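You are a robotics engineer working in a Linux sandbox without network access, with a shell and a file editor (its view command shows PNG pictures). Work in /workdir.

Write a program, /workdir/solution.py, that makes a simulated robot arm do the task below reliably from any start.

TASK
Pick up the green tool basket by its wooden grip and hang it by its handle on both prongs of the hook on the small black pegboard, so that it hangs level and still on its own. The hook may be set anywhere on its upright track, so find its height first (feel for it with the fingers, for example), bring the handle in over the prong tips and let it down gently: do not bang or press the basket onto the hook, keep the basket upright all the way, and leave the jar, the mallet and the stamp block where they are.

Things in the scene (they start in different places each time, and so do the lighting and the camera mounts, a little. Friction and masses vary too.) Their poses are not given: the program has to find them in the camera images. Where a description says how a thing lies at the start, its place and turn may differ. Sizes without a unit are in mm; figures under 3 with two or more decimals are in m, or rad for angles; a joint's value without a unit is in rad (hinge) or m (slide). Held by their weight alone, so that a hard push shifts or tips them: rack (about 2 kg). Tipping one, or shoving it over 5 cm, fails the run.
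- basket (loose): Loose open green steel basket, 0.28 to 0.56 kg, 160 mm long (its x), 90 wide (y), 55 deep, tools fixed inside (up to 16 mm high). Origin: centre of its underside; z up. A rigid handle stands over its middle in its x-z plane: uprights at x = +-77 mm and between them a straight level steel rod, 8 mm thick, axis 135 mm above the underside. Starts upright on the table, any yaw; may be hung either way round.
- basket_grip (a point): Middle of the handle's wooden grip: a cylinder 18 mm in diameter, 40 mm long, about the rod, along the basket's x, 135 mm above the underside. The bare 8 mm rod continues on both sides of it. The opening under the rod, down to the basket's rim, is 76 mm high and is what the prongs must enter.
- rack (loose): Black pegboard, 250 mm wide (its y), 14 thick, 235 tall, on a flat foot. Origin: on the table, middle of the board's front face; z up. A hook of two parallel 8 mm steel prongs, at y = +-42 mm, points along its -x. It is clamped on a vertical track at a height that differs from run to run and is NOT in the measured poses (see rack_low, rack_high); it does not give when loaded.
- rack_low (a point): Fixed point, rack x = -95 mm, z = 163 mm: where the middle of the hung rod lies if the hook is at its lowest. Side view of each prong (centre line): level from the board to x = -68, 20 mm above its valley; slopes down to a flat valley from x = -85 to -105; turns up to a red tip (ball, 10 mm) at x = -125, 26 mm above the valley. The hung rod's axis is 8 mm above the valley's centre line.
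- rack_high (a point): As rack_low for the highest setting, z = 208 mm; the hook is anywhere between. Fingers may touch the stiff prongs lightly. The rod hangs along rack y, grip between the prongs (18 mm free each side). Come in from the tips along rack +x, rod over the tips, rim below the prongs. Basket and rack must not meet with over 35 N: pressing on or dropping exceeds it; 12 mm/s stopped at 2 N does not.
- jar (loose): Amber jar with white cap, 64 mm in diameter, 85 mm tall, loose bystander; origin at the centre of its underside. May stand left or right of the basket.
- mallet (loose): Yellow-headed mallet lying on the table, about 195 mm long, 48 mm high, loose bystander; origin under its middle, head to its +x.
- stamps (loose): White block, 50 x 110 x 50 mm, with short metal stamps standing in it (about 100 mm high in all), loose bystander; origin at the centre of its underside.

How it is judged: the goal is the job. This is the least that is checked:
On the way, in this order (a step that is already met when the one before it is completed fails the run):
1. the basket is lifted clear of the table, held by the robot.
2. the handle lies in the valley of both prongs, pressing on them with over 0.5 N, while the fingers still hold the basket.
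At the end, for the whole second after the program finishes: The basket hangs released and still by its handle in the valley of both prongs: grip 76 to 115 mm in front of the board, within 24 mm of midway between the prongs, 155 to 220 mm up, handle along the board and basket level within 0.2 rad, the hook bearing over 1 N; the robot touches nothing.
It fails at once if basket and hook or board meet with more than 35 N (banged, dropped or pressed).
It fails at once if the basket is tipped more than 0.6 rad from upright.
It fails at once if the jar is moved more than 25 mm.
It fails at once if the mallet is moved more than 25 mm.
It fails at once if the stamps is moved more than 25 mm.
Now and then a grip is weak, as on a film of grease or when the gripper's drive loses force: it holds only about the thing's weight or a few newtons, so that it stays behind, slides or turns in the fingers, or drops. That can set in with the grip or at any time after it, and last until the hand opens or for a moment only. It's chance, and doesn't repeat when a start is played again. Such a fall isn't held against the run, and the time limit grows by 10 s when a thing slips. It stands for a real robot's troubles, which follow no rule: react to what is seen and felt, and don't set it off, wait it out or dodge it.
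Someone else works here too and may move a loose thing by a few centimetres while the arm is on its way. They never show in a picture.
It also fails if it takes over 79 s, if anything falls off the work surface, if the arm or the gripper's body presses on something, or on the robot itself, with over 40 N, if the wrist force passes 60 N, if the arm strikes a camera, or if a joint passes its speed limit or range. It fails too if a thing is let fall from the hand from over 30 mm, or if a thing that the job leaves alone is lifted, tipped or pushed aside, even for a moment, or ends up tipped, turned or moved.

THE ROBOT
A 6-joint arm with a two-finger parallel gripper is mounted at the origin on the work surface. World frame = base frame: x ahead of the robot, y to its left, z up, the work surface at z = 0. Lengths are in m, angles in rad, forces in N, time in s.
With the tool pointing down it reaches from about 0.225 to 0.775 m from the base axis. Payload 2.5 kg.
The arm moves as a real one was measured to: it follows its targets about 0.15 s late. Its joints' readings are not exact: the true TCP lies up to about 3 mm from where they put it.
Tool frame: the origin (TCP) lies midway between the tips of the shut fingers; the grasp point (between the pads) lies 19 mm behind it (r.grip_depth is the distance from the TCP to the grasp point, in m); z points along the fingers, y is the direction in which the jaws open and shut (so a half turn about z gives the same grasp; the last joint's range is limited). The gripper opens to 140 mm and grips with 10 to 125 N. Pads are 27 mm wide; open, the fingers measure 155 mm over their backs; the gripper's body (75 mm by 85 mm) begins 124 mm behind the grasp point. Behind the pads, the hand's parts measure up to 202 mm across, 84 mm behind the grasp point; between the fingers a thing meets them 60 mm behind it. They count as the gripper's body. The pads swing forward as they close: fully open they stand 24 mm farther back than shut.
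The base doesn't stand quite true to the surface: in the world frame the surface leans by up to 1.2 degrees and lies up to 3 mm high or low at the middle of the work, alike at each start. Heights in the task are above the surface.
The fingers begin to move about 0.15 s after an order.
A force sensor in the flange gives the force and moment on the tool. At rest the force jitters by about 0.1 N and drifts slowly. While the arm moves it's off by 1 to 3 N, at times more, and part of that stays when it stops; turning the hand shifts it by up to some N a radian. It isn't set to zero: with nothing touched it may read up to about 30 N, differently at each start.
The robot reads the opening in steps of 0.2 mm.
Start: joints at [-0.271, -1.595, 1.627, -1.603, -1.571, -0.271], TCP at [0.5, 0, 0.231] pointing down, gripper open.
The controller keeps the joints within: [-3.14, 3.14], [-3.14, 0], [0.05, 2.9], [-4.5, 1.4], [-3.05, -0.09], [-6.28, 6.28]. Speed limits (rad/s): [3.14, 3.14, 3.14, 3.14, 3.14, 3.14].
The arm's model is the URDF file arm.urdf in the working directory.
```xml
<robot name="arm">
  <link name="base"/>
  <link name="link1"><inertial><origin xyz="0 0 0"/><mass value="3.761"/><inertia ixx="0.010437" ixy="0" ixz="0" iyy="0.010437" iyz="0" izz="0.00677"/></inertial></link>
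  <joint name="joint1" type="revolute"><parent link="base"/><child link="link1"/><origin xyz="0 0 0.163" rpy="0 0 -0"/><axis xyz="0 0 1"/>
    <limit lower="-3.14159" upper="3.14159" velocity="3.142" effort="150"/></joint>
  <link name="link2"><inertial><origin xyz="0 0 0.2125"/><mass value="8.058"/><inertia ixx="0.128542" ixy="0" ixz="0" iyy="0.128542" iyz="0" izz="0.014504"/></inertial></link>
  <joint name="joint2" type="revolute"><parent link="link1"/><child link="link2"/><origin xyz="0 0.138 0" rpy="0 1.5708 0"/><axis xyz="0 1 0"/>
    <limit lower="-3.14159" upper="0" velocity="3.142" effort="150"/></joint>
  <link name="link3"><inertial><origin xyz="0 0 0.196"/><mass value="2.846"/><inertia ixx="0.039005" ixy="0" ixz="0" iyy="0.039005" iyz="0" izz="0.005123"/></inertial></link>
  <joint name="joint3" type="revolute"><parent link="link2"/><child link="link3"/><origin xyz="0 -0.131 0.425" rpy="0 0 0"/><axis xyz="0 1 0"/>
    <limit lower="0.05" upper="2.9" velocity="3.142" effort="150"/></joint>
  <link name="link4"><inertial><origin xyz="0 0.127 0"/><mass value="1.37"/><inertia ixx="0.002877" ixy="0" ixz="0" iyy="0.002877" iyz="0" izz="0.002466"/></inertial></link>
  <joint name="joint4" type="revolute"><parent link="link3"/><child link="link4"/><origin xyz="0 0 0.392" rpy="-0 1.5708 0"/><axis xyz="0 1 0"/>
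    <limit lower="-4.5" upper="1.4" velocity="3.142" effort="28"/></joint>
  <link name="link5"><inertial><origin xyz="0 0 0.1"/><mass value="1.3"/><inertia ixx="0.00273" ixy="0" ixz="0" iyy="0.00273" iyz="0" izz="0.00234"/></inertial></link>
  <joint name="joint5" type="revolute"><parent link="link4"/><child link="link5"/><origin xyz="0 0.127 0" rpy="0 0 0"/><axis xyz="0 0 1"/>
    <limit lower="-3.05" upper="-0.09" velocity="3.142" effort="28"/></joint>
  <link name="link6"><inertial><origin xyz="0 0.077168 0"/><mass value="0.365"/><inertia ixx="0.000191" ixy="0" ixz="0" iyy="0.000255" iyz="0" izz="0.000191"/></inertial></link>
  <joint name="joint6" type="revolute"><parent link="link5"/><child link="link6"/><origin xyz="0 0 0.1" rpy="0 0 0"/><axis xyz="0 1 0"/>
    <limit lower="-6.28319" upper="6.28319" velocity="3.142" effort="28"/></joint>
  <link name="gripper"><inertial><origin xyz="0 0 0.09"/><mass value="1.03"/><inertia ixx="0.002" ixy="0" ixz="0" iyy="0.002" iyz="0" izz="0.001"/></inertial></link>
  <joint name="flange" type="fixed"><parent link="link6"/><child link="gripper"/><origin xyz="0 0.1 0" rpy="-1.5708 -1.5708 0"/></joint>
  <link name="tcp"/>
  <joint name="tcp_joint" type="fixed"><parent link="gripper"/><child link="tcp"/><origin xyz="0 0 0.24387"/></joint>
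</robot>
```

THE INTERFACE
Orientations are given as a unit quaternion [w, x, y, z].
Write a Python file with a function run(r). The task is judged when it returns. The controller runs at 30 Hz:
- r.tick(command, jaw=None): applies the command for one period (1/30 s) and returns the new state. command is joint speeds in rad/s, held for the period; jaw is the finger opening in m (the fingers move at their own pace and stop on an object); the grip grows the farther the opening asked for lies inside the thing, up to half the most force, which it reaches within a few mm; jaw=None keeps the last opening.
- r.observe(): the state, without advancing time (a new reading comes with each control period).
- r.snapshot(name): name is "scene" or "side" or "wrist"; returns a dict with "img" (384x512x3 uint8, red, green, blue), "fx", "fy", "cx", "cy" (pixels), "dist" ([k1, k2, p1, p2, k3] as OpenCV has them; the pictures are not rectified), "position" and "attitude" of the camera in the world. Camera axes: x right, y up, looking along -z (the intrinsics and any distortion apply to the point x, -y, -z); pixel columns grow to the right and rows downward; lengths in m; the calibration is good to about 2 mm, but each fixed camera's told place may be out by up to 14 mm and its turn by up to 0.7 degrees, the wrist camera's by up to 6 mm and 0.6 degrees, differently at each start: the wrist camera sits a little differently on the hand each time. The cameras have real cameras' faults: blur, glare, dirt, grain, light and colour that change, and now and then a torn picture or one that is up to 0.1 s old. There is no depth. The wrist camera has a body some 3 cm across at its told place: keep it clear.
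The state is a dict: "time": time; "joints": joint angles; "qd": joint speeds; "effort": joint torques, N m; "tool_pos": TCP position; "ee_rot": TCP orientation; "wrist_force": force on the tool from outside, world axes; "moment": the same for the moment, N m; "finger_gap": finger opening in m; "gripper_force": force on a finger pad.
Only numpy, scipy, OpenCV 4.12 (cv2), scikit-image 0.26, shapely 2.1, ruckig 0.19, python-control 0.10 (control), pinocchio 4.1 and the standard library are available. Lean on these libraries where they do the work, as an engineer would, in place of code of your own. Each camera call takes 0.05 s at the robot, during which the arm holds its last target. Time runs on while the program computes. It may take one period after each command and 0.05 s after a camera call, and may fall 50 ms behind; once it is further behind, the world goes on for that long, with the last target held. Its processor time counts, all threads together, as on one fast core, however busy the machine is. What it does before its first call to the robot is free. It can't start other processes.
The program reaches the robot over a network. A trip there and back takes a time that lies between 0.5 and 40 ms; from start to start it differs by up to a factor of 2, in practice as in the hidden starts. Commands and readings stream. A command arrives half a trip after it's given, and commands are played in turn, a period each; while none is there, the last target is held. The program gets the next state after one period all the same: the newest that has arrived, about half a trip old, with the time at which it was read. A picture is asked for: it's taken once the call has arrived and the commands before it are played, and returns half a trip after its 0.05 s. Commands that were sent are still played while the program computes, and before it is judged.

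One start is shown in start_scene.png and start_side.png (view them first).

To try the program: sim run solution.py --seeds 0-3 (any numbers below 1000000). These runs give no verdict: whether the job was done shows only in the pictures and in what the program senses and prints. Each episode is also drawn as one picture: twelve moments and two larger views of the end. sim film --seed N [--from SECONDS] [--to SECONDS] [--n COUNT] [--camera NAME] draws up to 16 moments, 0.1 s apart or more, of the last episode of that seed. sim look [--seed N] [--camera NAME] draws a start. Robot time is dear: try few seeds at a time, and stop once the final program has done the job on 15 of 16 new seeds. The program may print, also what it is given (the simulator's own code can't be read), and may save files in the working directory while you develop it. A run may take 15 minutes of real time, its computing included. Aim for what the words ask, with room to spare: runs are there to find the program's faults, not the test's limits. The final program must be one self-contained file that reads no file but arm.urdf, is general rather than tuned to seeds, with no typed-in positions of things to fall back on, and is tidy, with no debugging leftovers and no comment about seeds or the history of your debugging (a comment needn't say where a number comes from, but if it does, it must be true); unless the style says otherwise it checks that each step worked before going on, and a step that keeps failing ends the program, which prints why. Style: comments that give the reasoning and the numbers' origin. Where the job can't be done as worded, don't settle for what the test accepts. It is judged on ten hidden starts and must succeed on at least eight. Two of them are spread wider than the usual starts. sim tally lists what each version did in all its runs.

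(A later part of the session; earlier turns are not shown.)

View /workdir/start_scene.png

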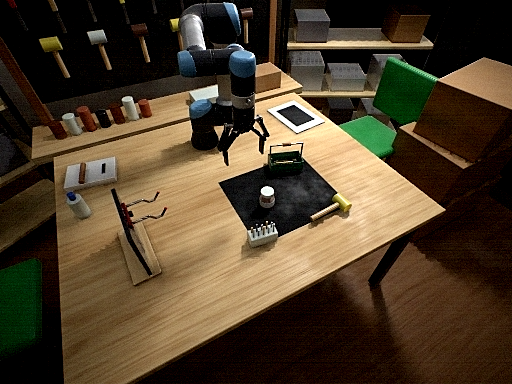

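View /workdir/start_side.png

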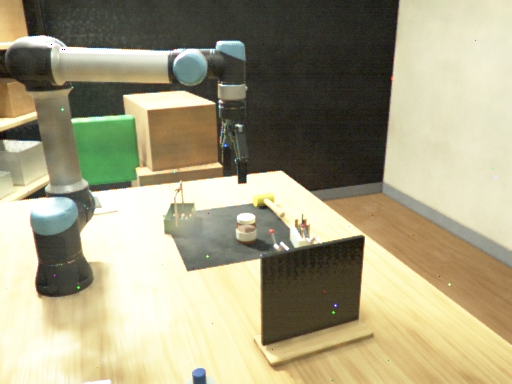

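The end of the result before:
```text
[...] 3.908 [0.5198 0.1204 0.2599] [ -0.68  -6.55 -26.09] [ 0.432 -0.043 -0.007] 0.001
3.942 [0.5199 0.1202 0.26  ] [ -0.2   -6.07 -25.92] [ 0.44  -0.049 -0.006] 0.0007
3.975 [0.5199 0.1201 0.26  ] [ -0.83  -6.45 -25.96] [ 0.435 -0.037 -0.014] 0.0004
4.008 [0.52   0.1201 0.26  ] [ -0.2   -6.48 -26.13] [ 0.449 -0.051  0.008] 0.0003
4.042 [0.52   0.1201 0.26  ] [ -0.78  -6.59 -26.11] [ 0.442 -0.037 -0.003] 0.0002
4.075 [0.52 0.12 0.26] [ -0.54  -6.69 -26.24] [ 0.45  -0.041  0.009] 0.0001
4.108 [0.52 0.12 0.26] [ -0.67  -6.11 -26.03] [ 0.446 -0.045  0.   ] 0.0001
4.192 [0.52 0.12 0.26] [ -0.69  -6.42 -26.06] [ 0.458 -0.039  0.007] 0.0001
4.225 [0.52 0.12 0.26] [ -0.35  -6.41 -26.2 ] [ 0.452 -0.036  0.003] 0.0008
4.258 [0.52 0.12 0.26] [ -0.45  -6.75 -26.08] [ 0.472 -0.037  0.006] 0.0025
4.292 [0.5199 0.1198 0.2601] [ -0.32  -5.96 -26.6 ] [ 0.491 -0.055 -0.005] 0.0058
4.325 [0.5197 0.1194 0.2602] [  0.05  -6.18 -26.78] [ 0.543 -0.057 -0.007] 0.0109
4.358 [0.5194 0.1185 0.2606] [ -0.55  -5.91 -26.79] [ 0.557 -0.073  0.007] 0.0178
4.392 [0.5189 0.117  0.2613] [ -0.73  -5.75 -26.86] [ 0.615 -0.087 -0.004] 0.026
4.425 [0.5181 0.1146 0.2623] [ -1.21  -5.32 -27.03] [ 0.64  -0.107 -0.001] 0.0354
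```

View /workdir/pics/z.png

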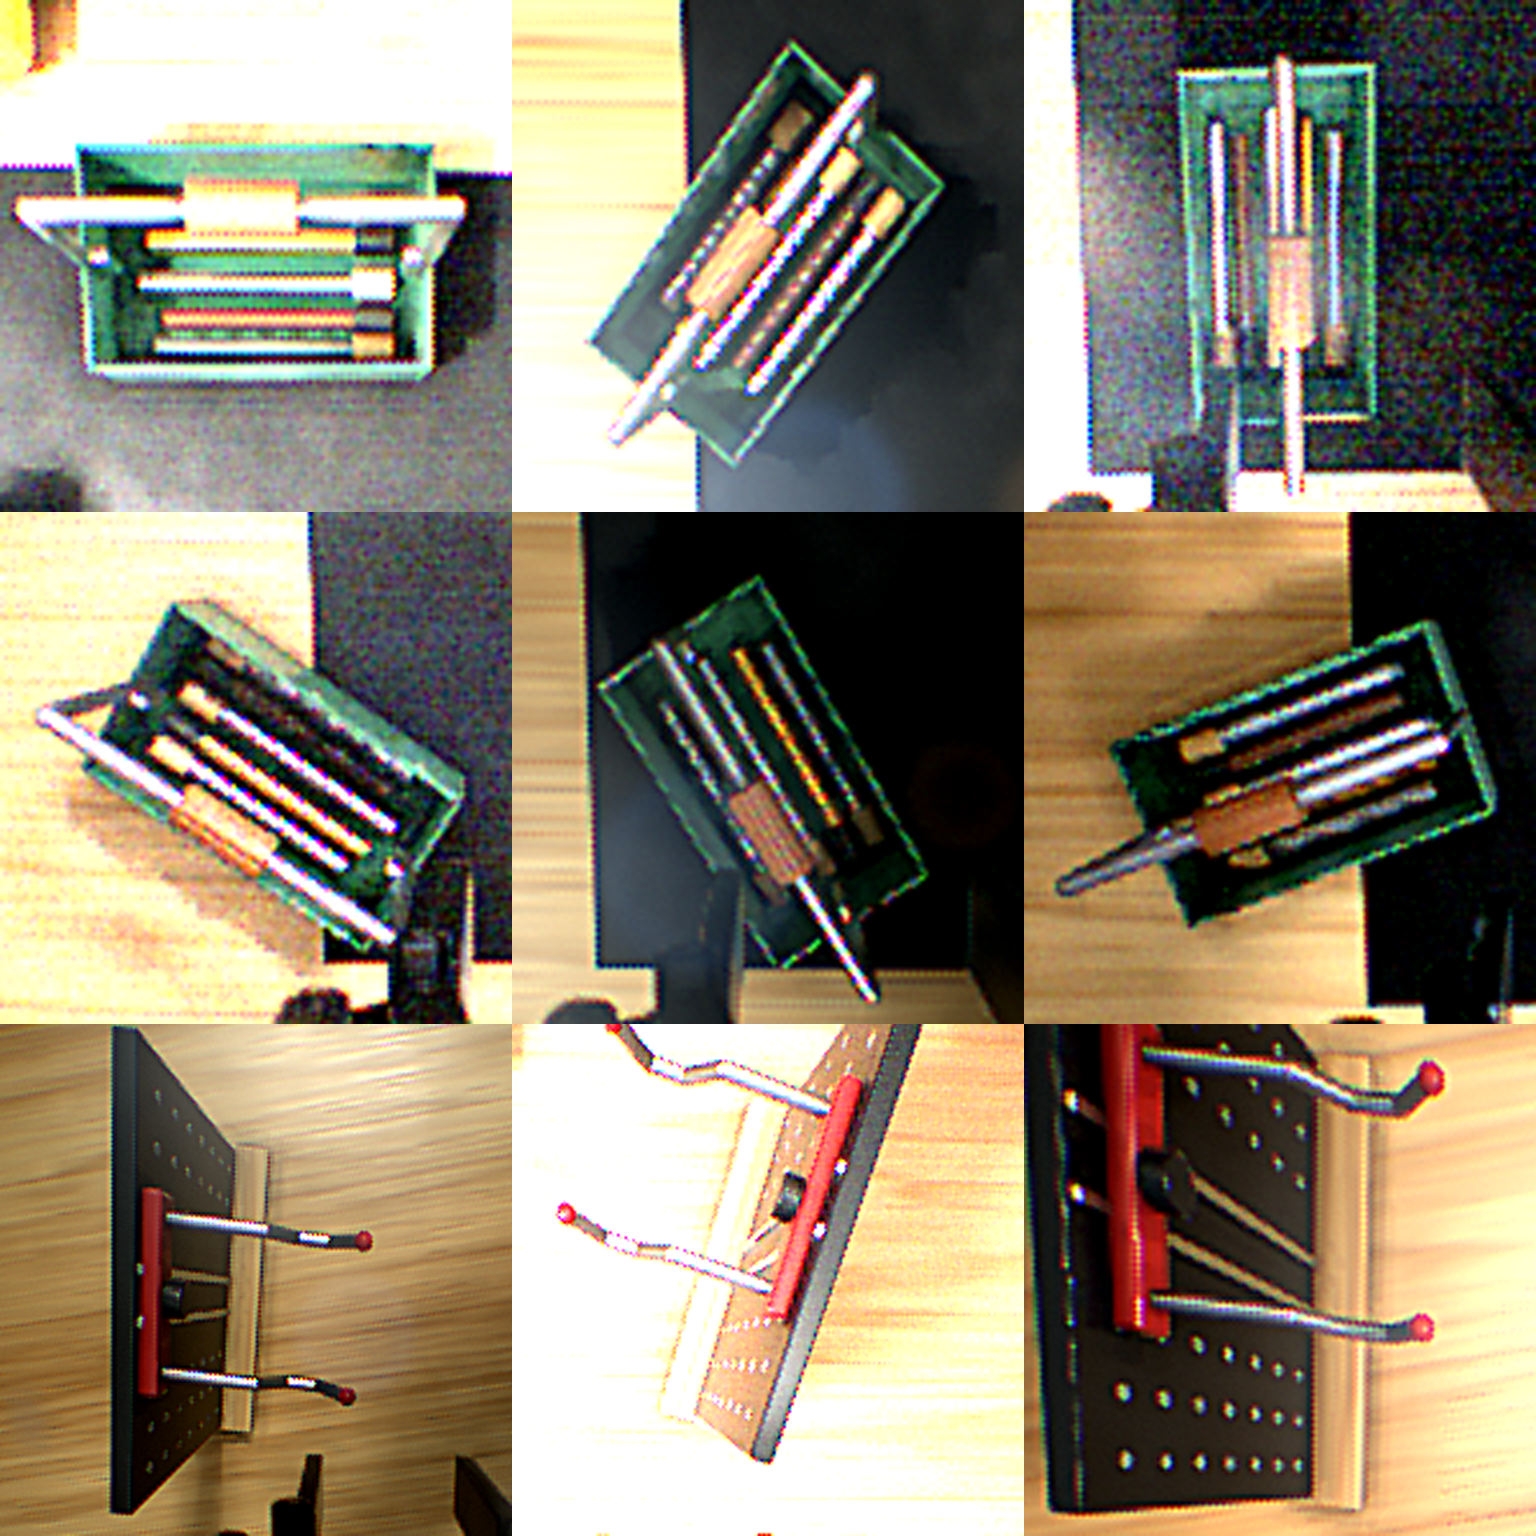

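```bash
cd /workdir; cat > dev/head.py <<'E'
"""Hang the green tool basket on the two-pronged hook of the pegboard."""
import itertools
from dataclasses import dataclass

import cv2
import numpy as np
import pinocchio as pin
from ruckig import InputParameter, Ruckig, Synchronization, Trajectory
from scipy.ndimage import gaussian_filter1d
from scipy.optimize import least_squares
from scipy.spatial.transform import Rotation

cv2.setNumThreads(1)  # processor time of all threads is charged, so more of them gain nothing

E
cat > dev/vision.py <<'E'
# ------------------------------------------------------------------ sizes from the task (m)
BASKET_HALF = (0.080, 0.045)   # half length, half width
RIM_Z, ROD_Z = 0.055, 0.135    # above the basket's underside
ROD_HALF, ROD_R = 0.077, 0.004
GRIP_HALF, GRIP_R = 0.020, 0.009
BOARD_HALF, BOARD_THICK, BOARD_TOP = 0.125, 0.014, 0.235
PRONG_Y, TIP_X, TIP_R, VALLEY_X = 0.042, -0.125, 0.005, -0.095
HANG_RANGE = (0.163, 0.208)    # the hung rod's axis; this height is "the hook height" below
TIP_DZ = 0.018                 # tip above the hung rod: 26 mm above the valley, less 8 mm
PRONG = [(0.0, 0.012), (-0.068, 0.012), (-0.085, -0.008), (-0.105, -0.008), (TIP_X, TIP_DZ)]
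REACH = (0.225, 0.775)
WORK_MIDDLE = np.array([np.mean(REACH), 0.0, 0.0])


class Failure(Exception):
    """A step did not work; the text says why."""


def rot_z(angle):
    c, s = np.cos(angle), np.sin(angle)
    return np.array([[c, -s, 0.0], [s, c, 0.0], [0.0, 0.0, 1.0]])


def from_quat(wxyz):
    return Rotation.from_quat(np.roll(wxyz, -1)).as_matrix()


def nearest_half_turn(angle, reference):
    """`angle` plus as many half turns as bring it nearest to `reference`."""
    return reference + (angle - reference + np.pi / 2) % np.pi - np.pi / 2


# ------------------------------------------------------------------ pictures
class Calibration:
    """What the task leaves uncertain: the wrist camera's seat and the lie of the surface.

    Poses of things are kept in the table frame: the world frame, raised and leant so that the
    surface is z = 0. Values: camera shift (3), camera turn (3), surface height, lean (2).
    """
    # About half the task's bounds of 6 mm, 0.6 deg, 3 mm (plus the arm's own 3 mm) and 1.2 deg.
    SIGMA = np.array([0.003] * 3 + [0.005] * 3 + [0.003, 0.01, 0.01])

    def __init__(self, values=None):
        self.values = np.zeros(9) if values is None else values
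        self.shift, self.turn = self.values[:3], pin.exp3(self.values[3:6])
        self.lean = self.values[7:9]
        self.rot = pin.exp3(np.r_[self.lean, 0.0])
        self.origin = WORK_MIDDLE - self.rot @ WORK_MIDDLE + [0.0, 0.0, self.values[6]]

    def to_world(self, point):
        return self.rot @ point + self.origin

    def to_table(self, point):
        return self.rot.T @ (point - self.origin)


class View:
    """A wrist picture taken at rest, reduced to maps that depend little on the exposure."""

    def __init__(self, shots, state):
        shot = shots[-1]
        self.K = np.array([[shot["fx"], 0, shot["cx"]], [0, shot["fy"], shot["cy"]], [0, 0, 1]])
        self.rot = from_quat(shot["attitude"]) * [1, -1, -1]  # OpenCV's axes: y down, z ahead
        self.pos = np.array(shot["position"])
        # The median of three throws out a torn picture and thins the grain.
        img = np.sort(np.stack([s["img"] for s in shots]), axis=0)[len(shots) // 2]
        if np.any(shot["dist"]):
            img = cv2.undistort(img, self.K, np.array(shot["dist"]))
        self.img = img
        rgb = cv2.GaussianBlur(img.astype(np.float32), (0, 0), 0.8)  # hides the colour mosaic
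        r, g, b = cv2.split(rgb)
        bright = cv2.max(cv2.max(r, g), b) + 25  # the offset keeps grain in black parts colourless
        self.maps = {
            "green": np.clip((g - cv2.max(r, 0.8 * b + 0.2 * r)) / bright * 4, -0.3, 1),
            # Wood falls evenly from red to blue; only red paint has green as low as blue.
            "red": np.clip((r - g - np.abs(g - b)) / bright * 2, 0, 1),
            "wood": np.clip((r - b) / bright * 3, 0, 1),
            "dark": -np.log((r + g + b) / 3 + 25) / 2,
            "tone": np.sqrt(rgb + 8) / 8,
        }
        self.direction = self._edge_directions(self.maps["tone"])
        self.free = self._not_hand(state)

    @staticmethod
    def _edge_directions(tone):
        """Structure tensor as (cos, sin) of twice the gradient's angle; short where flat."""
        gx, gy = cv2.Sobel(tone, -1, 1, 0), cv2.Sobel(tone, -1, 0, 1)
        xx, yy, xy = (cv2.GaussianBlur(cv2.transform(m, np.ones((1, 3))), (0, 0), 1.0)
                      for m in (gx * gx, gy * gy, gx * gy))
        power = xx + yy
        scale = power + 3 * np.median(power[::4, ::4]) + 0.1
        return (xx - yy) / scale, 2 * xy / scale

    def _not_hand(self, state):
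        """Mask of the pixels the gripper leaves free (its outline was matched to pictures)."""
        half = state["finger_gap"] / 2
        back = 0.024 * (half / 0.07) ** 2  # the pads stand 24 mm back when fully open
        # Each part is the hull of cross-sections: (half width in x, y from, y to, z), tool frame.
        parts = [[(0.015, half, half + 0.010, -back), (0.015, half, half + 0.016, -0.06 - back)],
                 [(0.019, half - 0.002, half + 0.034, -0.055 - back), (0.024, 0.004, 0.085, -0.135)],
                 [(0.038, 0.0, 0.06, -0.135), (0.038, 0.0, 0.06, -0.17)]]
        tool = from_quat(state["ee_rot"])
        mask = np.ones(self.img.shape[:2], np.uint8)
        for part, side in itertools.product(parts, (-1, 1)):
            corners = np.array([(sx * w, side * y, z) for w, *ys, z in part
                                for y in ys for sx in (-1, 1)])
            pixels = self.project(corners @ tool.T + state["tool_pos"], Calibration())
            cv2.fillConvexPoly(mask, cv2.convexHull(pixels.astype(np.int32)), 0)
        # 6 px all round cover the camera's unknown seat, and keep samples off the picture's edge.
        return cv2.erode(mask, np.ones((13, 13), np.uint8), borderValue=0) > 0

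    def camera(self, cal):
        """The camera's rotation and place in the table frame."""
        return cal.rot.T @ self.rot @ cal.turn, cal.to_table(self.pos + self.rot @ cal.shift)

    def project(self, points, cal):
        rot, pos = self.camera(cal)
        p = (points - pos) @ (rot @ self.K.T)
        return p[..., :2] / np.maximum(p[..., 2:], 0.01)

    def on_plane(self, pixels, z, cal):
        """Where the rays through `pixels` meet the level z."""
        rot, pos = self.camera(cal)
        rays = np.c_[pixels, np.ones(len(pixels))] @ (rot @ np.linalg.inv(self.K)).T
        return pos + rays * (z - pos[2]) / rays[:, 2:]

    def index(self, pixels):
        """Nearest-pixel index; points outside land on the border, which is not `free`."""
        rows, cols = self.free.shape
        return (np.clip(pixels[..., 1] + 0.5, 0, rows - 1).astype(np.intp),
                np.clip(pixels[..., 0] + 0.5, 0, cols - 1).astype(np.intp))

    def sample(self, name, pixels):
        return cv2.remap(self.maps[name], pixels.astype(np.float32), None, cv2.INTER_LINEAR)

    def red_spots(self):
        """Centres of small round red blobs, reddest first."""
        red = self.maps["red"]
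        blob = cv2.GaussianBlur(red, (0, 0), 1.5) - cv2.GaussianBlur(red, (0, 0), 4.0)
        peaks = (blob == cv2.dilate(blob, np.ones((7, 7)))) & (blob > 0.07) & self.free
        spots = []
        for row, col in sorted(np.argwhere(peaks), key=lambda p: -blob[tuple(p)])[:16]:
            patch = red[row - 6:row + 7, col - 6:col + 7]
            m = cv2.moments((patch > 0.5 * patch.max()).astype(np.uint8))
            spots.append((col - 6 + m["m10"] / m["m00"], row - 6 + m["m01"] / m["m00"]))
        return np.array(spots).reshape(-1, 2)


# ------------------------------------------------------------------ models of the two things
@dataclass
class Line:
    """A straight feature: a bar of some radius, or an outline where a map steps down."""
    a: np.ndarray
    b: np.ndarray
    map: str
    radius: float = 0.0
    inside: np.ndarray = None   # outlines only: a point on the thing's side
    pieces: int = 3


def box_outline(low, high, eye, map_name):
    """The edges of a box that form its outline from `eye`: one adjoining face shows, one not."""
    low, high = np.array(low), np.array(high)
    shows = np.array([eye < low, eye > high])
    for along, (i, j) in enumerate([(1, 2), (0, 2), (0, 1)]):
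        for si, sj in itertools.product((0, 1), repeat=2):
            if shows[si, i] != shows[sj, j]:
                a = low.copy()
                a[i], a[j] = (low, high)[si][i], (low, high)[sj][j]
                b = a.copy()
                b[along] = high[along]
                yield Line(a, b, map_name, inside=(low + high) / 2)


class Basket:
    """Pose: x, y, yaw, height of the underside, roll about the rod, pitch."""
    (_x, _y) = BASKET_HALF
    _rim = np.array([(-_x, -_y, RIM_Z), (_x, -_y, RIM_Z), (_x, _y, RIM_Z), (-_x, _y, RIM_Z)])
    GRIP = np.array([0.0, 0.0, ROD_Z])

    @staticmethod
    def frame(pose):
        rot = rot_z(pose[2]) @ pin.exp3(np.array([pose[4], pose[5], 0.0]))
        return rot, np.array([pose[0], pose[1], pose[3] + ROD_Z]) - rot @ Basket.GRIP

    @staticmethod
    def shape(points, pose):
        return points

    @staticmethod
    def spots():
        return np.zeros((0, 3))

    @staticmethod
    def lines(eye):
        x, y = BASKET_HALF
        at = lambda dx, dy=0.0: Basket.GRIP + [dx, dy, 0.0]
        lines = list(box_outline((-x, -y, 0), (x, y, RIM_Z), eye, "green"))
        lines.append(Line(at(-GRIP_HALF), at(GRIP_HALF), "wood", GRIP_R, pieces=2))
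        for s in (-1, 1):
            lines.append(Line(at(s * GRIP_HALF), at(s * ROD_HALF), "tone", ROD_R, pieces=2))
            lines.append(Line(at(s * GRIP_HALF, -GRIP_R), at(s * GRIP_HALF, GRIP_R), "wood",
                              inside=at(0), pieces=1))
        return lines

    @staticmethod
    def template():
        """For the search: edges, and (map, weight, points) where a colour should or shouldn't be."""
        rim = Basket._rim
        edges = [(rim[i], rim[i - 1]) for i in range(4)]
        edges += [(Basket.GRIP, Basket.GRIP + [s * ROD_HALF, 0, 0]) for s in (-1, 1)]
        ring = np.concatenate([np.linspace(a, b, 5, endpoint=False) for a, b in edges[:4]])
        grip = Basket.GRIP + np.array([(x, y, 0) for x in (-0.014, 0, 0.014) for y in (-0.004, 0.004)])
        beyond = Basket.GRIP + np.array([(x, 0, 0) for x in (-0.04, -0.028, 0.028, 0.04)])
        return edges, [("green", 1.0, ring * [0.975, 0.95, 1]), ("green", -0.5, ring * [1.2, 1.35, 1]),
                       ("wood", 0.4, grip), ("wood", -0.4, beyond)]


class Rack:
    """Pose: x, y, yaw, hook height.

    Model points have a fourth coordinate, 1 on the hook (z counted from the hook height), else 0.
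    """

    @staticmethod
    def frame(pose):
        return rot_z(pose[2]), np.array([pose[0], pose[1], 0.0])

    @staticmethod
    def shape(points, pose):
        return points[..., :3] + points[..., 3:] * [0.0, 0.0, pose[3]]

    @staticmethod
    def spots():
        return np.array([(TIP_X, s * PRONG_Y, TIP_DZ, 1) for s in (-1, 1)])

    @staticmethod
    def lines(eye):
        lines = []
        # The board's lower edge is sunk in the foot, so only its top and sides are used.
        for e in box_outline((0, -BOARD_HALF, 0.03), (BOARD_THICK, BOARD_HALF, BOARD_TOP), eye, "dark"):
            if e.b[2] == BOARD_TOP and np.linalg.norm(e.b - e.a) > 2 * BOARD_THICK:
                lines.append(Line(np.r_[e.a, 0], np.r_[e.b, 0], "dark", inside=np.r_[e.inside, 0], pieces=4))
        for s in (-1, 1):
            a, b = (np.array([x, s * PRONG_Y, PRONG[0][1], 1]) for x in (-0.02, PRONG[1][0]))
            lines.append(Line(a, b, "tone", ROD_R, pieces=1))
        return lines

    @staticmethod
    def template():
        corner = lambda s, z: np.array([0, s * BOARD_HALF, z, 0])
        edges = [(corner(s, 0.03), corner(s, BOARD_TOP)) for s in (-1, 1)]
        edges += [(corner(s, BOARD_TOP) + [BOARD_THICK, 0, 0, 0], corner(0, BOARD_TOP) + [BOARD_THICK, 0, 0, 0])
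                  for s in (-1, 1)]
        edges += [tuple(np.array([x, s * PRONG_Y, z, 1]) for x, z in PRONG[:2]) for s in (-1, 1)]
        clamp = np.array([(-0.005, y, PRONG[0][1] + 0.008, 1) for y in (-0.04, -0.025, 0.025, 0.04)])
        return edges, [("red", 0.6, Rack.spots()), ("red", 0.4, clamp)]


def placed(model, points, pose):
    """Model points in the table frame."""
    rot, pos = model.frame(pose)
    return model.shape(points, pose) @ rot.T + pos


# ------------------------------------------------------------------ search
def match(model, poses, view, cal):
    """How well each upright pose (rows of x, y, yaw, height) explains a view; about 1 at best."""
    cos, sin = np.cos(poses[:, 2:3]), np.sin(poses[:, 2:3])

    def pixels(points):
        x, y, z = points[:, :3].T
        rides = points[:, 3] if points.shape[1] == 4 else 1.0
        return view.project(np.stack([poses[:, :1] + cos * x - sin * y, poses[:, 1:2] + sin * x + cos * y,
                                      z + rides * poses[:, 3:4]], axis=-1), cal).astype(np.float32)

    edges, colours = model.template()
    a, b = (pixels(np.array(ends)) for ends in zip(*edges))
    step = b - a
    at = view.index(a[:, :, None] + step[:, :, None] * np.linspace(0.1, 0.9, 6, dtype=np.float32)[:, None])
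    twice = 2 * np.arctan2(step[..., 1:], step[..., :1])
    along = -(view.direction[0][at] * np.cos(twice) + view.direction[1][at] * np.sin(twice))
    score = 0.6 * (along * view.free[at]).mean(axis=(1, 2))
    for name, weight, points in colours:
        at = view.index(pixels(points))
        score += 0.6 * weight * (view.maps[name][at] * view.free[at]).mean(axis=1)
    return score


def best_near(model, pose, spans, steps, views, cal):
    """The best pose on a grid of +-spans in x, y and yaw, and its score summed over the views."""
    axes = [np.arange(-round(span / step), round(span / step) + 1) * step for span, step in zip(spans, steps)]
    poses = np.tile(pose, (np.prod([len(a) for a in axes]), 1))
    poses[:, :3] += np.stack(np.meshgrid(*axes), axis=-1).reshape(-1, 3)
    scores = sum(match(model, poses, view, cal) for view in views)
    return poses[scores.argmax()], scores.max()


def basket_near(pose, span, views, cal):
    """Search every yaw within `span` of a place: coarse (6 mm, 7.5 deg), then fine."""
    pose, _ = best_near(Basket, pose, (span, span, np.pi / 2), (0.006, 0.006, np.pi / 24), views, cal)
    return best_near(Basket, pose, (0.008, 0.008, 0.1), (0.002, 0.002, 0.025), views, cal)


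def search_basket(view, cal):
    """The best basket pose about the three greenest places within reach, and its score."""
    cell = 0.005
    axis = np.arange(-REACH[1] - 0.1, REACH[1] + 0.1, cell)
    grid = np.stack([*np.meshgrid(axis, axis), np.full((len(axis),) * 2, 0.75 * RIM_Z)], axis=-1)
    at = view.index(view.project(grid, cal))
    green = cv2.GaussianBlur(np.maximum(view.maps["green"][at], 0) * view.free[at], (0, 0), 0.035 / cell)
    green[np.hypot(grid[..., 0], grid[..., 1]) > REACH[1] + 0.03] = 0
    found = []
    for _ in range(3):
        place = grid.reshape(-1, 3)[green.argmax()]
        found.append(basket_near(np.array([*place[:2], 0, 0, 0, 0]), 0.048, [view], cal))
        green[np.linalg.norm(grid - place, axis=-1) < 0.1] = 0
    return max(found, key=lambda f: f[1])


def search_rack(view, cal, height=None):
    """The best rack pose among all pairs of red spots that could be the tips, and its score."""
    spots, eye = view.red_spots(), view.camera(cal)[1]
    guess = np.mean(HANG_RANGE) if height is None else height
    poses = []
    for a, b in itertools.permutations(view.on_plane(spots, guess + TIP_DZ, cal), 2):
        # The tips are level and 84 mm apart, which fixes how far along their rays they lie.
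        scale = 2 * PRONG_Y / max(np.linalg.norm(b - a), 1e-6)
        middle = eye + scale * ((a + b) / 2 - eye)
        if abs(middle[2] - TIP_DZ - guess) > (0.045 if height is None else 0.025):
            continue
        middle = (a + b) / 2 if height is not None else middle
        yaw = np.arctan2(*(b - a)[1::-1]) - np.pi / 2
        poses.append([*(middle - rot_z(yaw)[:, 0] * TIP_X)[:2], yaw, middle[2] - TIP_DZ])
    if not poses:
        return None, 0.0
    poses = np.array(poses)
    best = poses[np.argsort(-match(Rack, poses, view, cal))[:3]]
    return max((best_near(Rack, p, (0.006, 0.006, 0.06), (0.002, 0.002, 0.02), [view], cal) for p in best),
               key=lambda f: f[1])


# ------------------------------------------------------------------ fitting
def measure(model, pose, view, cal, reach):
    """Look up to `reach` pixels to either side of each model feature for where it really is.

    Returns rows of (model point, pixel found, direction in which it counts times its weight).
    """
    rot, pos = model.frame(pose)
    eye = view.camera(cal)[1]
    pixel = lambda points: view.project(placed(model, points, pose), cal)
    rows = []
    for line in model.lines(rot.T @ (eye - pos)):
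        ends = pixel(np.array([line.a, line.b]))
        length = np.linalg.norm(ends[1] - ends[0])
        if length < 5 * line.pieces:
            continue
        normal = (ends[1] - ends[0])[::-1] * [1, -1] / length
        if line.inside is not None and normal @ (pixel(line.inside) - ends[0]) > 0:
            normal = -normal
        for part in np.linspace(0.06, 0.94, 9 * line.pieces).reshape(-1, 9):
            points = line.a + part[:, None] * (line.b - line.a)
            centre = pixel(points)
            if not view.free[view.index(centre)].all():
                continue
            half = 0.0
            if line.radius:
                a, b = placed(model, points[[4, -1]], pose)
                across = np.cross(b - a, a - eye)
                side = view.project(a + line.radius * across / np.linalg.norm(across), cal)
                half = abs(normal @ (side - centre[4]))
            offsets = np.arange(-reach - half - 3, reach + half + 3.1, 0.25)
            profile = view.sample(line.map, centre[:, None] + offsets[:, None] * normal).mean(axis=0)
            slope = 4 * gaussian_filter1d(profile, 2, axis=0, order=1)  # per pixel
            shifts = np.arange(-reach, reach + 0.1, 0.25)
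            if line.map == "tone":  # steel may be lighter or darker than what is behind it
                edge = np.linalg.norm(slope, axis=1)
                response = np.sqrt(np.interp(shifts - half, offsets, edge) * np.interp(shifts + half, offsets, edge))
            elif line.radius:
                response = (np.interp(shifts - half, offsets, slope) - np.interp(shifts + half, offsets, slope)) / 2
            else:
                response = -np.interp(shifts, offsets, slope)
            k = np.argmax(response * np.exp(-0.5 * (shifts / reach) ** 2))
            if 0 < k < len(shifts) - 1 and response[k] > 0.04:
                rows.append((points[4], centre[4] + shifts[k] * normal, normal * min(1.0, response[k] / 0.12)))
    if len(model.spots()):
        spots = view.red_spots()
        for point, expected in zip(model.spots(), pixel(model.spots())):
            miss = np.linalg.norm(spots - expected, axis=1)
            if len(spots) and miss.min() < reach + 2:
                # The tips are what the basket must clear: each counts like several edge pieces.
                rows += [(point, spots[miss.argmin()], 2 * axis) for axis in np.eye(2)]
    return [np.array(column) for column in zip(*rows)]


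def fit(model, pose, sigma, views, cal, calibrate=False):
    """Fit a pose (and the calibration) to the views, searching a narrower band each round.

    `sigma` is how far each pose value may be from `pose`; 0 holds it. Returns the pose, the
    calibration and, per view, the number of measurements that agree to 1.5 px.
    """
    start = np.r_[pose, cal.values if not calibrate else np.zeros(9)]
    scale = np.r_[sigma, Calibration.SIGMA * calibrate]
    free = scale > 0

    def unpack(u):
        values = start.copy()
        values[free] += u * scale[free]
        return values[:len(pose)], Calibration(values[len(pose):])

    def errors(u):
        p, c = unpack(u)
        return [((view.project(placed(model, m[0], p), c) - m[1]) * m[2]).sum(axis=1) if m else np.zeros(0)
                for view, m in zip(views, found)]

    def residuals(u):
        # Cauchy loss with a scale of 1 px on the measurements; the prior stays quadratic.
        e = np.concatenate(errors(u))
        return np.r_[np.sign(e) * np.sqrt(np.log1p(e * e)), 0.7 * u]

    u = np.zeros(free.sum())
    for reach in (9, 5, 3) if calibrate else (5, 3, 2.5):
        found = [measure(model, *unpack(u)[:1], view, unpack(u)[1], reach) for view in views]
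        u = least_squares(residuals, u, method="lm", xtol=1e-4, ftol=1e-4, max_nfev=30 * (len(u) + 1)).x
    agree = [int((np.abs(e) < 1.5 * np.linalg.norm(m[2], axis=1)).sum()) if m else 0
             for e, m in zip(errors(u), found)]
    return *unpack(u), agree


E
cat > dev/t1.py <<'E'
import pickle,time,sys
exec(open('dev/head.py').read()+open('dev/vision.py').read())
exec(open('dev/draw.py').read())
np.set_printoptions(precision=4,suppress=True,linewidth=170)
rows=[]
for s in (0,2,6,14,18,20):
    d=pickle.load(open(f'data/survey_{s}.pkl','rb')); t=time.process_time()
    V=[View([v],v['s']) for v in d['views']]; cal=Calibration(); t1=time.process_time()
    b,sb=search_basket(V[0],cal); t2=time.process_time()
    print('seed',s,'basket',b,sb,'t',(t1-t)/6,t2-t1)
    for v in V[3:]: print('   ',*search_rack(v,cal))
    rk,sr=search_rack(V[3],cal); t3=time.process_time()
    rk,cal,ag=fit(Rack,rk,[.02,.02,.1,.02],V[3:],cal,True); t4=time.process_time()
    print('  rack',rk,ag,'cal',cal.values*1000,t3-t2,t4-t3)
    for v in V[:3]:
        b1,_=basket_near(b,.02,[v],cal)
        print('   ',_,*fit(Basket,b1,[.02,.02,.1,.003,0,0],[v],cal)[::2])
    b,_,ag=fit(Basket,b1,[.02,.02,.1,.003,0,0],V[:3],cal); print('   all',b,ag)
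    im=[draw(v,cal,[(Basket,b),(Rack,rk)]) for v in V]
    rows+=[np.hstack(im[:3]),np.hstack(im[3:])]
for k in range(3): cv2.imwrite(f'pics/t{k}.png',np.vstack(rows[4*k:4*k+4]))
E
cat > dev/draw.py <<'E'
def draw(v,cal,things,z=1):
    im=cv2.resize(v.img[...,::-1].copy(),None,fx=z,fy=z,interpolation=cv2.INTER_CUBIC)
    P=lambda p:tuple(int(round(c)) for c in ((np.clip(p,-2000,2000)+.5)*z-.5)*16)
    for c in cv2.findContours(v.free.astype(np.uint8),cv2.RETR_LIST,cv2.CHAIN_APPROX_SIMPLE)[0]: cv2.polylines(im,[c*z],True,(255,128,0))
    for m,p in things:
        if p is None: continue
        R,t=m.frame(p)
        for l in m.lines(R.T@(v.camera(cal)[1]-t)):
            a,b=v.project(placed(m,np.array([l.a,l.b]),p),cal); cv2.line(im,P(a),P(b),(255,0,255),1,cv2.LINE_AA,4)
        for a in v.project(placed(m,m.spots(),p),cal): cv2.circle(im,P(a),16*6*z,(255,255,0),1,cv2.LINE_AA,4)
        f=measure(m,p,v,cal,3)
        if f:
            for a in f[1]: cv2.circle(im,P(a),16,(0,255,255),-1,cv2.LINE_AA,4)
    return im
E
OMP_NUM_THREADS=1 python3 dev/t1.py
```

```text
seed 0 basket [ 0.681   0.171  -1.5958  0.      0.      0.    ] 0.8116343 t 0.026234132166666663 0.25655089100000006
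    [ 0.5669 -0.3286 -1.8471  0.1989] 0.9932559
    [ 0.5808 -0.4407  1.5734  0.1625] 0.38762355
    [ 0.571  -0.327  -1.8747  0.1988] 0.55146277
  rack [ 0.572  -0.3251 -1.865   0.2026] [17, 10, 8] cal [-1.6009 -1.4697 -1.6312  3.1143  2.8986 -3.5966 -1.2564 10.8842 -3.5813] 0.06001686699999986 0.12394271400000001
    1.065313 [ 0.6836  0.1821 -1.5712  0.004   0.      0.    ] [19]
    0.9130504 [ 0.6762  0.1803 -1.4809  0.0016  0.      0.    ] [20]
    0.83700114 [ 0.6836  0.1823 -1.5615  0.0053  0.      0.    ] [18]
   all [ 0.6824  0.1818 -1.5721  0.0088  0.      0.    ] [20, 15, 19]
seed 2 basket [ 0.199   0.799  -1.5458  0.      0.      0.    ] 0.772395 t 0.02083849233333331 0.218408159
    [ 0.3983 -0.4418 -1.8235  0.1859] 0.91265684
    [ 0.5664 -0.4223  1.5488  0.1869] 0.48333445
    [ 0.4059 -0.4327 -1.8302  0.186 ] 0.92738867
  rack [ 0.4001 -0.4377 -1.8295  0.1926] [11, 9, 12] cal [-1.7351 -2.2892 -1.9672  3.6483 -3.3977 -6.35   -1.3985 11.1633 -0.8654] 0.057943120000000015 0.11241530200000005
    0.7496949 [ 0.1993  0.7896 -1.4698 -0.0003  0.      0.    ] [7]
    0.3399507 [ 0.2344  0.8021 -1.5399 -0.0001  0.      0.    ] [3]
    0.13197209 [ 0.2234  0.7813 -1.6763 -0.      0.      0.    ] [1]
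   all [ 0.2177  0.8092 -1.7023  0.0005  0.      0.    ] [4, 2, 0]
seed 6 basket [ 0.189   0.808  -1.5149  0.      0.      0.    ] 0.6238139 t 0.016434172166666688 0.1845948609999999
    [ 0.5047 -0.2786 -1.6513  0.211 ] 0.963187
    [ 0.5756 -0.4131  1.5462  0.1954] 0.38727602
    [ 0.5056 -0.2708 -1.657   0.2099] 0.8401269
  rack [ 0.5061 -0.275  -1.6498  0.214 ] [15, 13, 8] cal [-2.6314  0.8742 -0.4844  3.6143  2.1329 -3.1959 -0.6681 -2.1873 -3.3875] 0.035584603000000214 0.08298264199999972
    0.62447435 [ 0.1781  0.8339 -1.4971  0.0008  0.      0.    ] [7]
    0.40196025 [ 0.1867  0.7876 -0.0224  0.0002  0.      0.    ] [6]
    0.11380393 [ 0.1846  0.8009 -1.7183 -0.      0.      0.    ] [1]
   all [ 0.1767  0.8081 -1.6488 -0.0007  0.      0.    ] [5, 5, 1]
seed 14 basket [ 0.193   0.806  -1.4958  0.      0.      0.    ] 0.68302184 t 0.01238499200000002 0.15207642099999985
    [ 0.4376 -0.263  -1.3591  0.1912] 0.87317324
    [ 0.4143 -0.1378 -4.4679  0.2297] 0.42490873
    [ 0.415  -0.1266 -4.4873  0.1612] 0.5017245
  rack [ 0.4408 -0.2609 -1.3693  0.2   ] [11, 9, 4] cal [-1.5385 -0.9126 -1.4461 -0.094  -1.1461 -1.0979 -1.2017  9.9843 -1.6523] 0.04272666200000019 0.11262821800000022
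    0.66669005 [ 0.1919  0.8155 -1.5012  0.0006  0.      0.    ] [5]
    0.34755558 [ 0.2078  0.7839 -0.1894  0.0006  0.      0.    ] [5]
    0.11411711 [ 0.199   0.79   -1.6576  0.      0.      0.    ] [0]
   all [ 0.1888  0.7937 -1.5578  0.0001  0.      0.    ] [6, 4, 0]
seed 18 basket [0.441  0.304  0.5486 0.     0.     0.    ] 0.99141616 t 0.013870383833333388 0.22314190699999958
    [ 0.5177 -0.3785 -1.8352  0.2112] 1.0942527
    [ 0.5211 -0.3801 -1.8204  0.2117] 1.0299784
    [ 0.5247 -0.3737 -1.8472  0.2091] 1.0813956
  rack [ 0.5231 -0.3753 -1.8291  0.211 ] [18, 14, 16] cal [-1.6842 -2.2841 -1.0622  2.0493 -0.6421 -7.6397 -0.5181  3.795  -7.1282] 0.06599251799999983 0.13976869700000005
    1.0017464 [ 0.443   0.3087  0.5739 -0.0001  0.      0.    ] [15]
    0.8998904 [0.4468 0.3073 0.5727 0.005  0.     0.    ] [14]
    0.45580688 [0.4454 0.3142 0.5865 0.0021 0.     0.    ] [8]
   all [0.4475 0.3074 0.5787 0.0117 0.     0.    ] [19, 13, 9]
seed 20 basket [ 0.466  0.411 -1.234  0.     0.     0.   ] 0.85864586 t 0.01452608883333332 0.2444655840000003
    [ 0.2268  0.1516 -1.4609  0.2285] 0.41203287
    [ 0.4126 -0.3869 -1.5643  0.1826] 0.7622818
    [ 0.4078 -0.5086 -1.6158  0.1541] 0.5575248
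  rack [ 0.2262  0.1504 -1.4356  0.2305] [3, 0, 0] cal [-0.0259 -0.0237  0.0397  0.086   0.0264  0.1028  0.044   0.3065  0.2462] 0.06212515599999957 0.10495237000000035
    1.0851495 [ 0.4601  0.423  -1.2494  0.004   0.      0.    ] [16]
    1.1792421 [ 0.4626  0.4191 -1.2096  0.0044  0.      0.    ] [11]
    0.87557733 [ 0.461   0.4215 -1.2433  0.0029  0.      0.    ] [17]
   all [ 0.462   0.4186 -1.2379  0.0076  0.      0.    ] [16, 15, 18]
```

View /workdir/pics/t0.png

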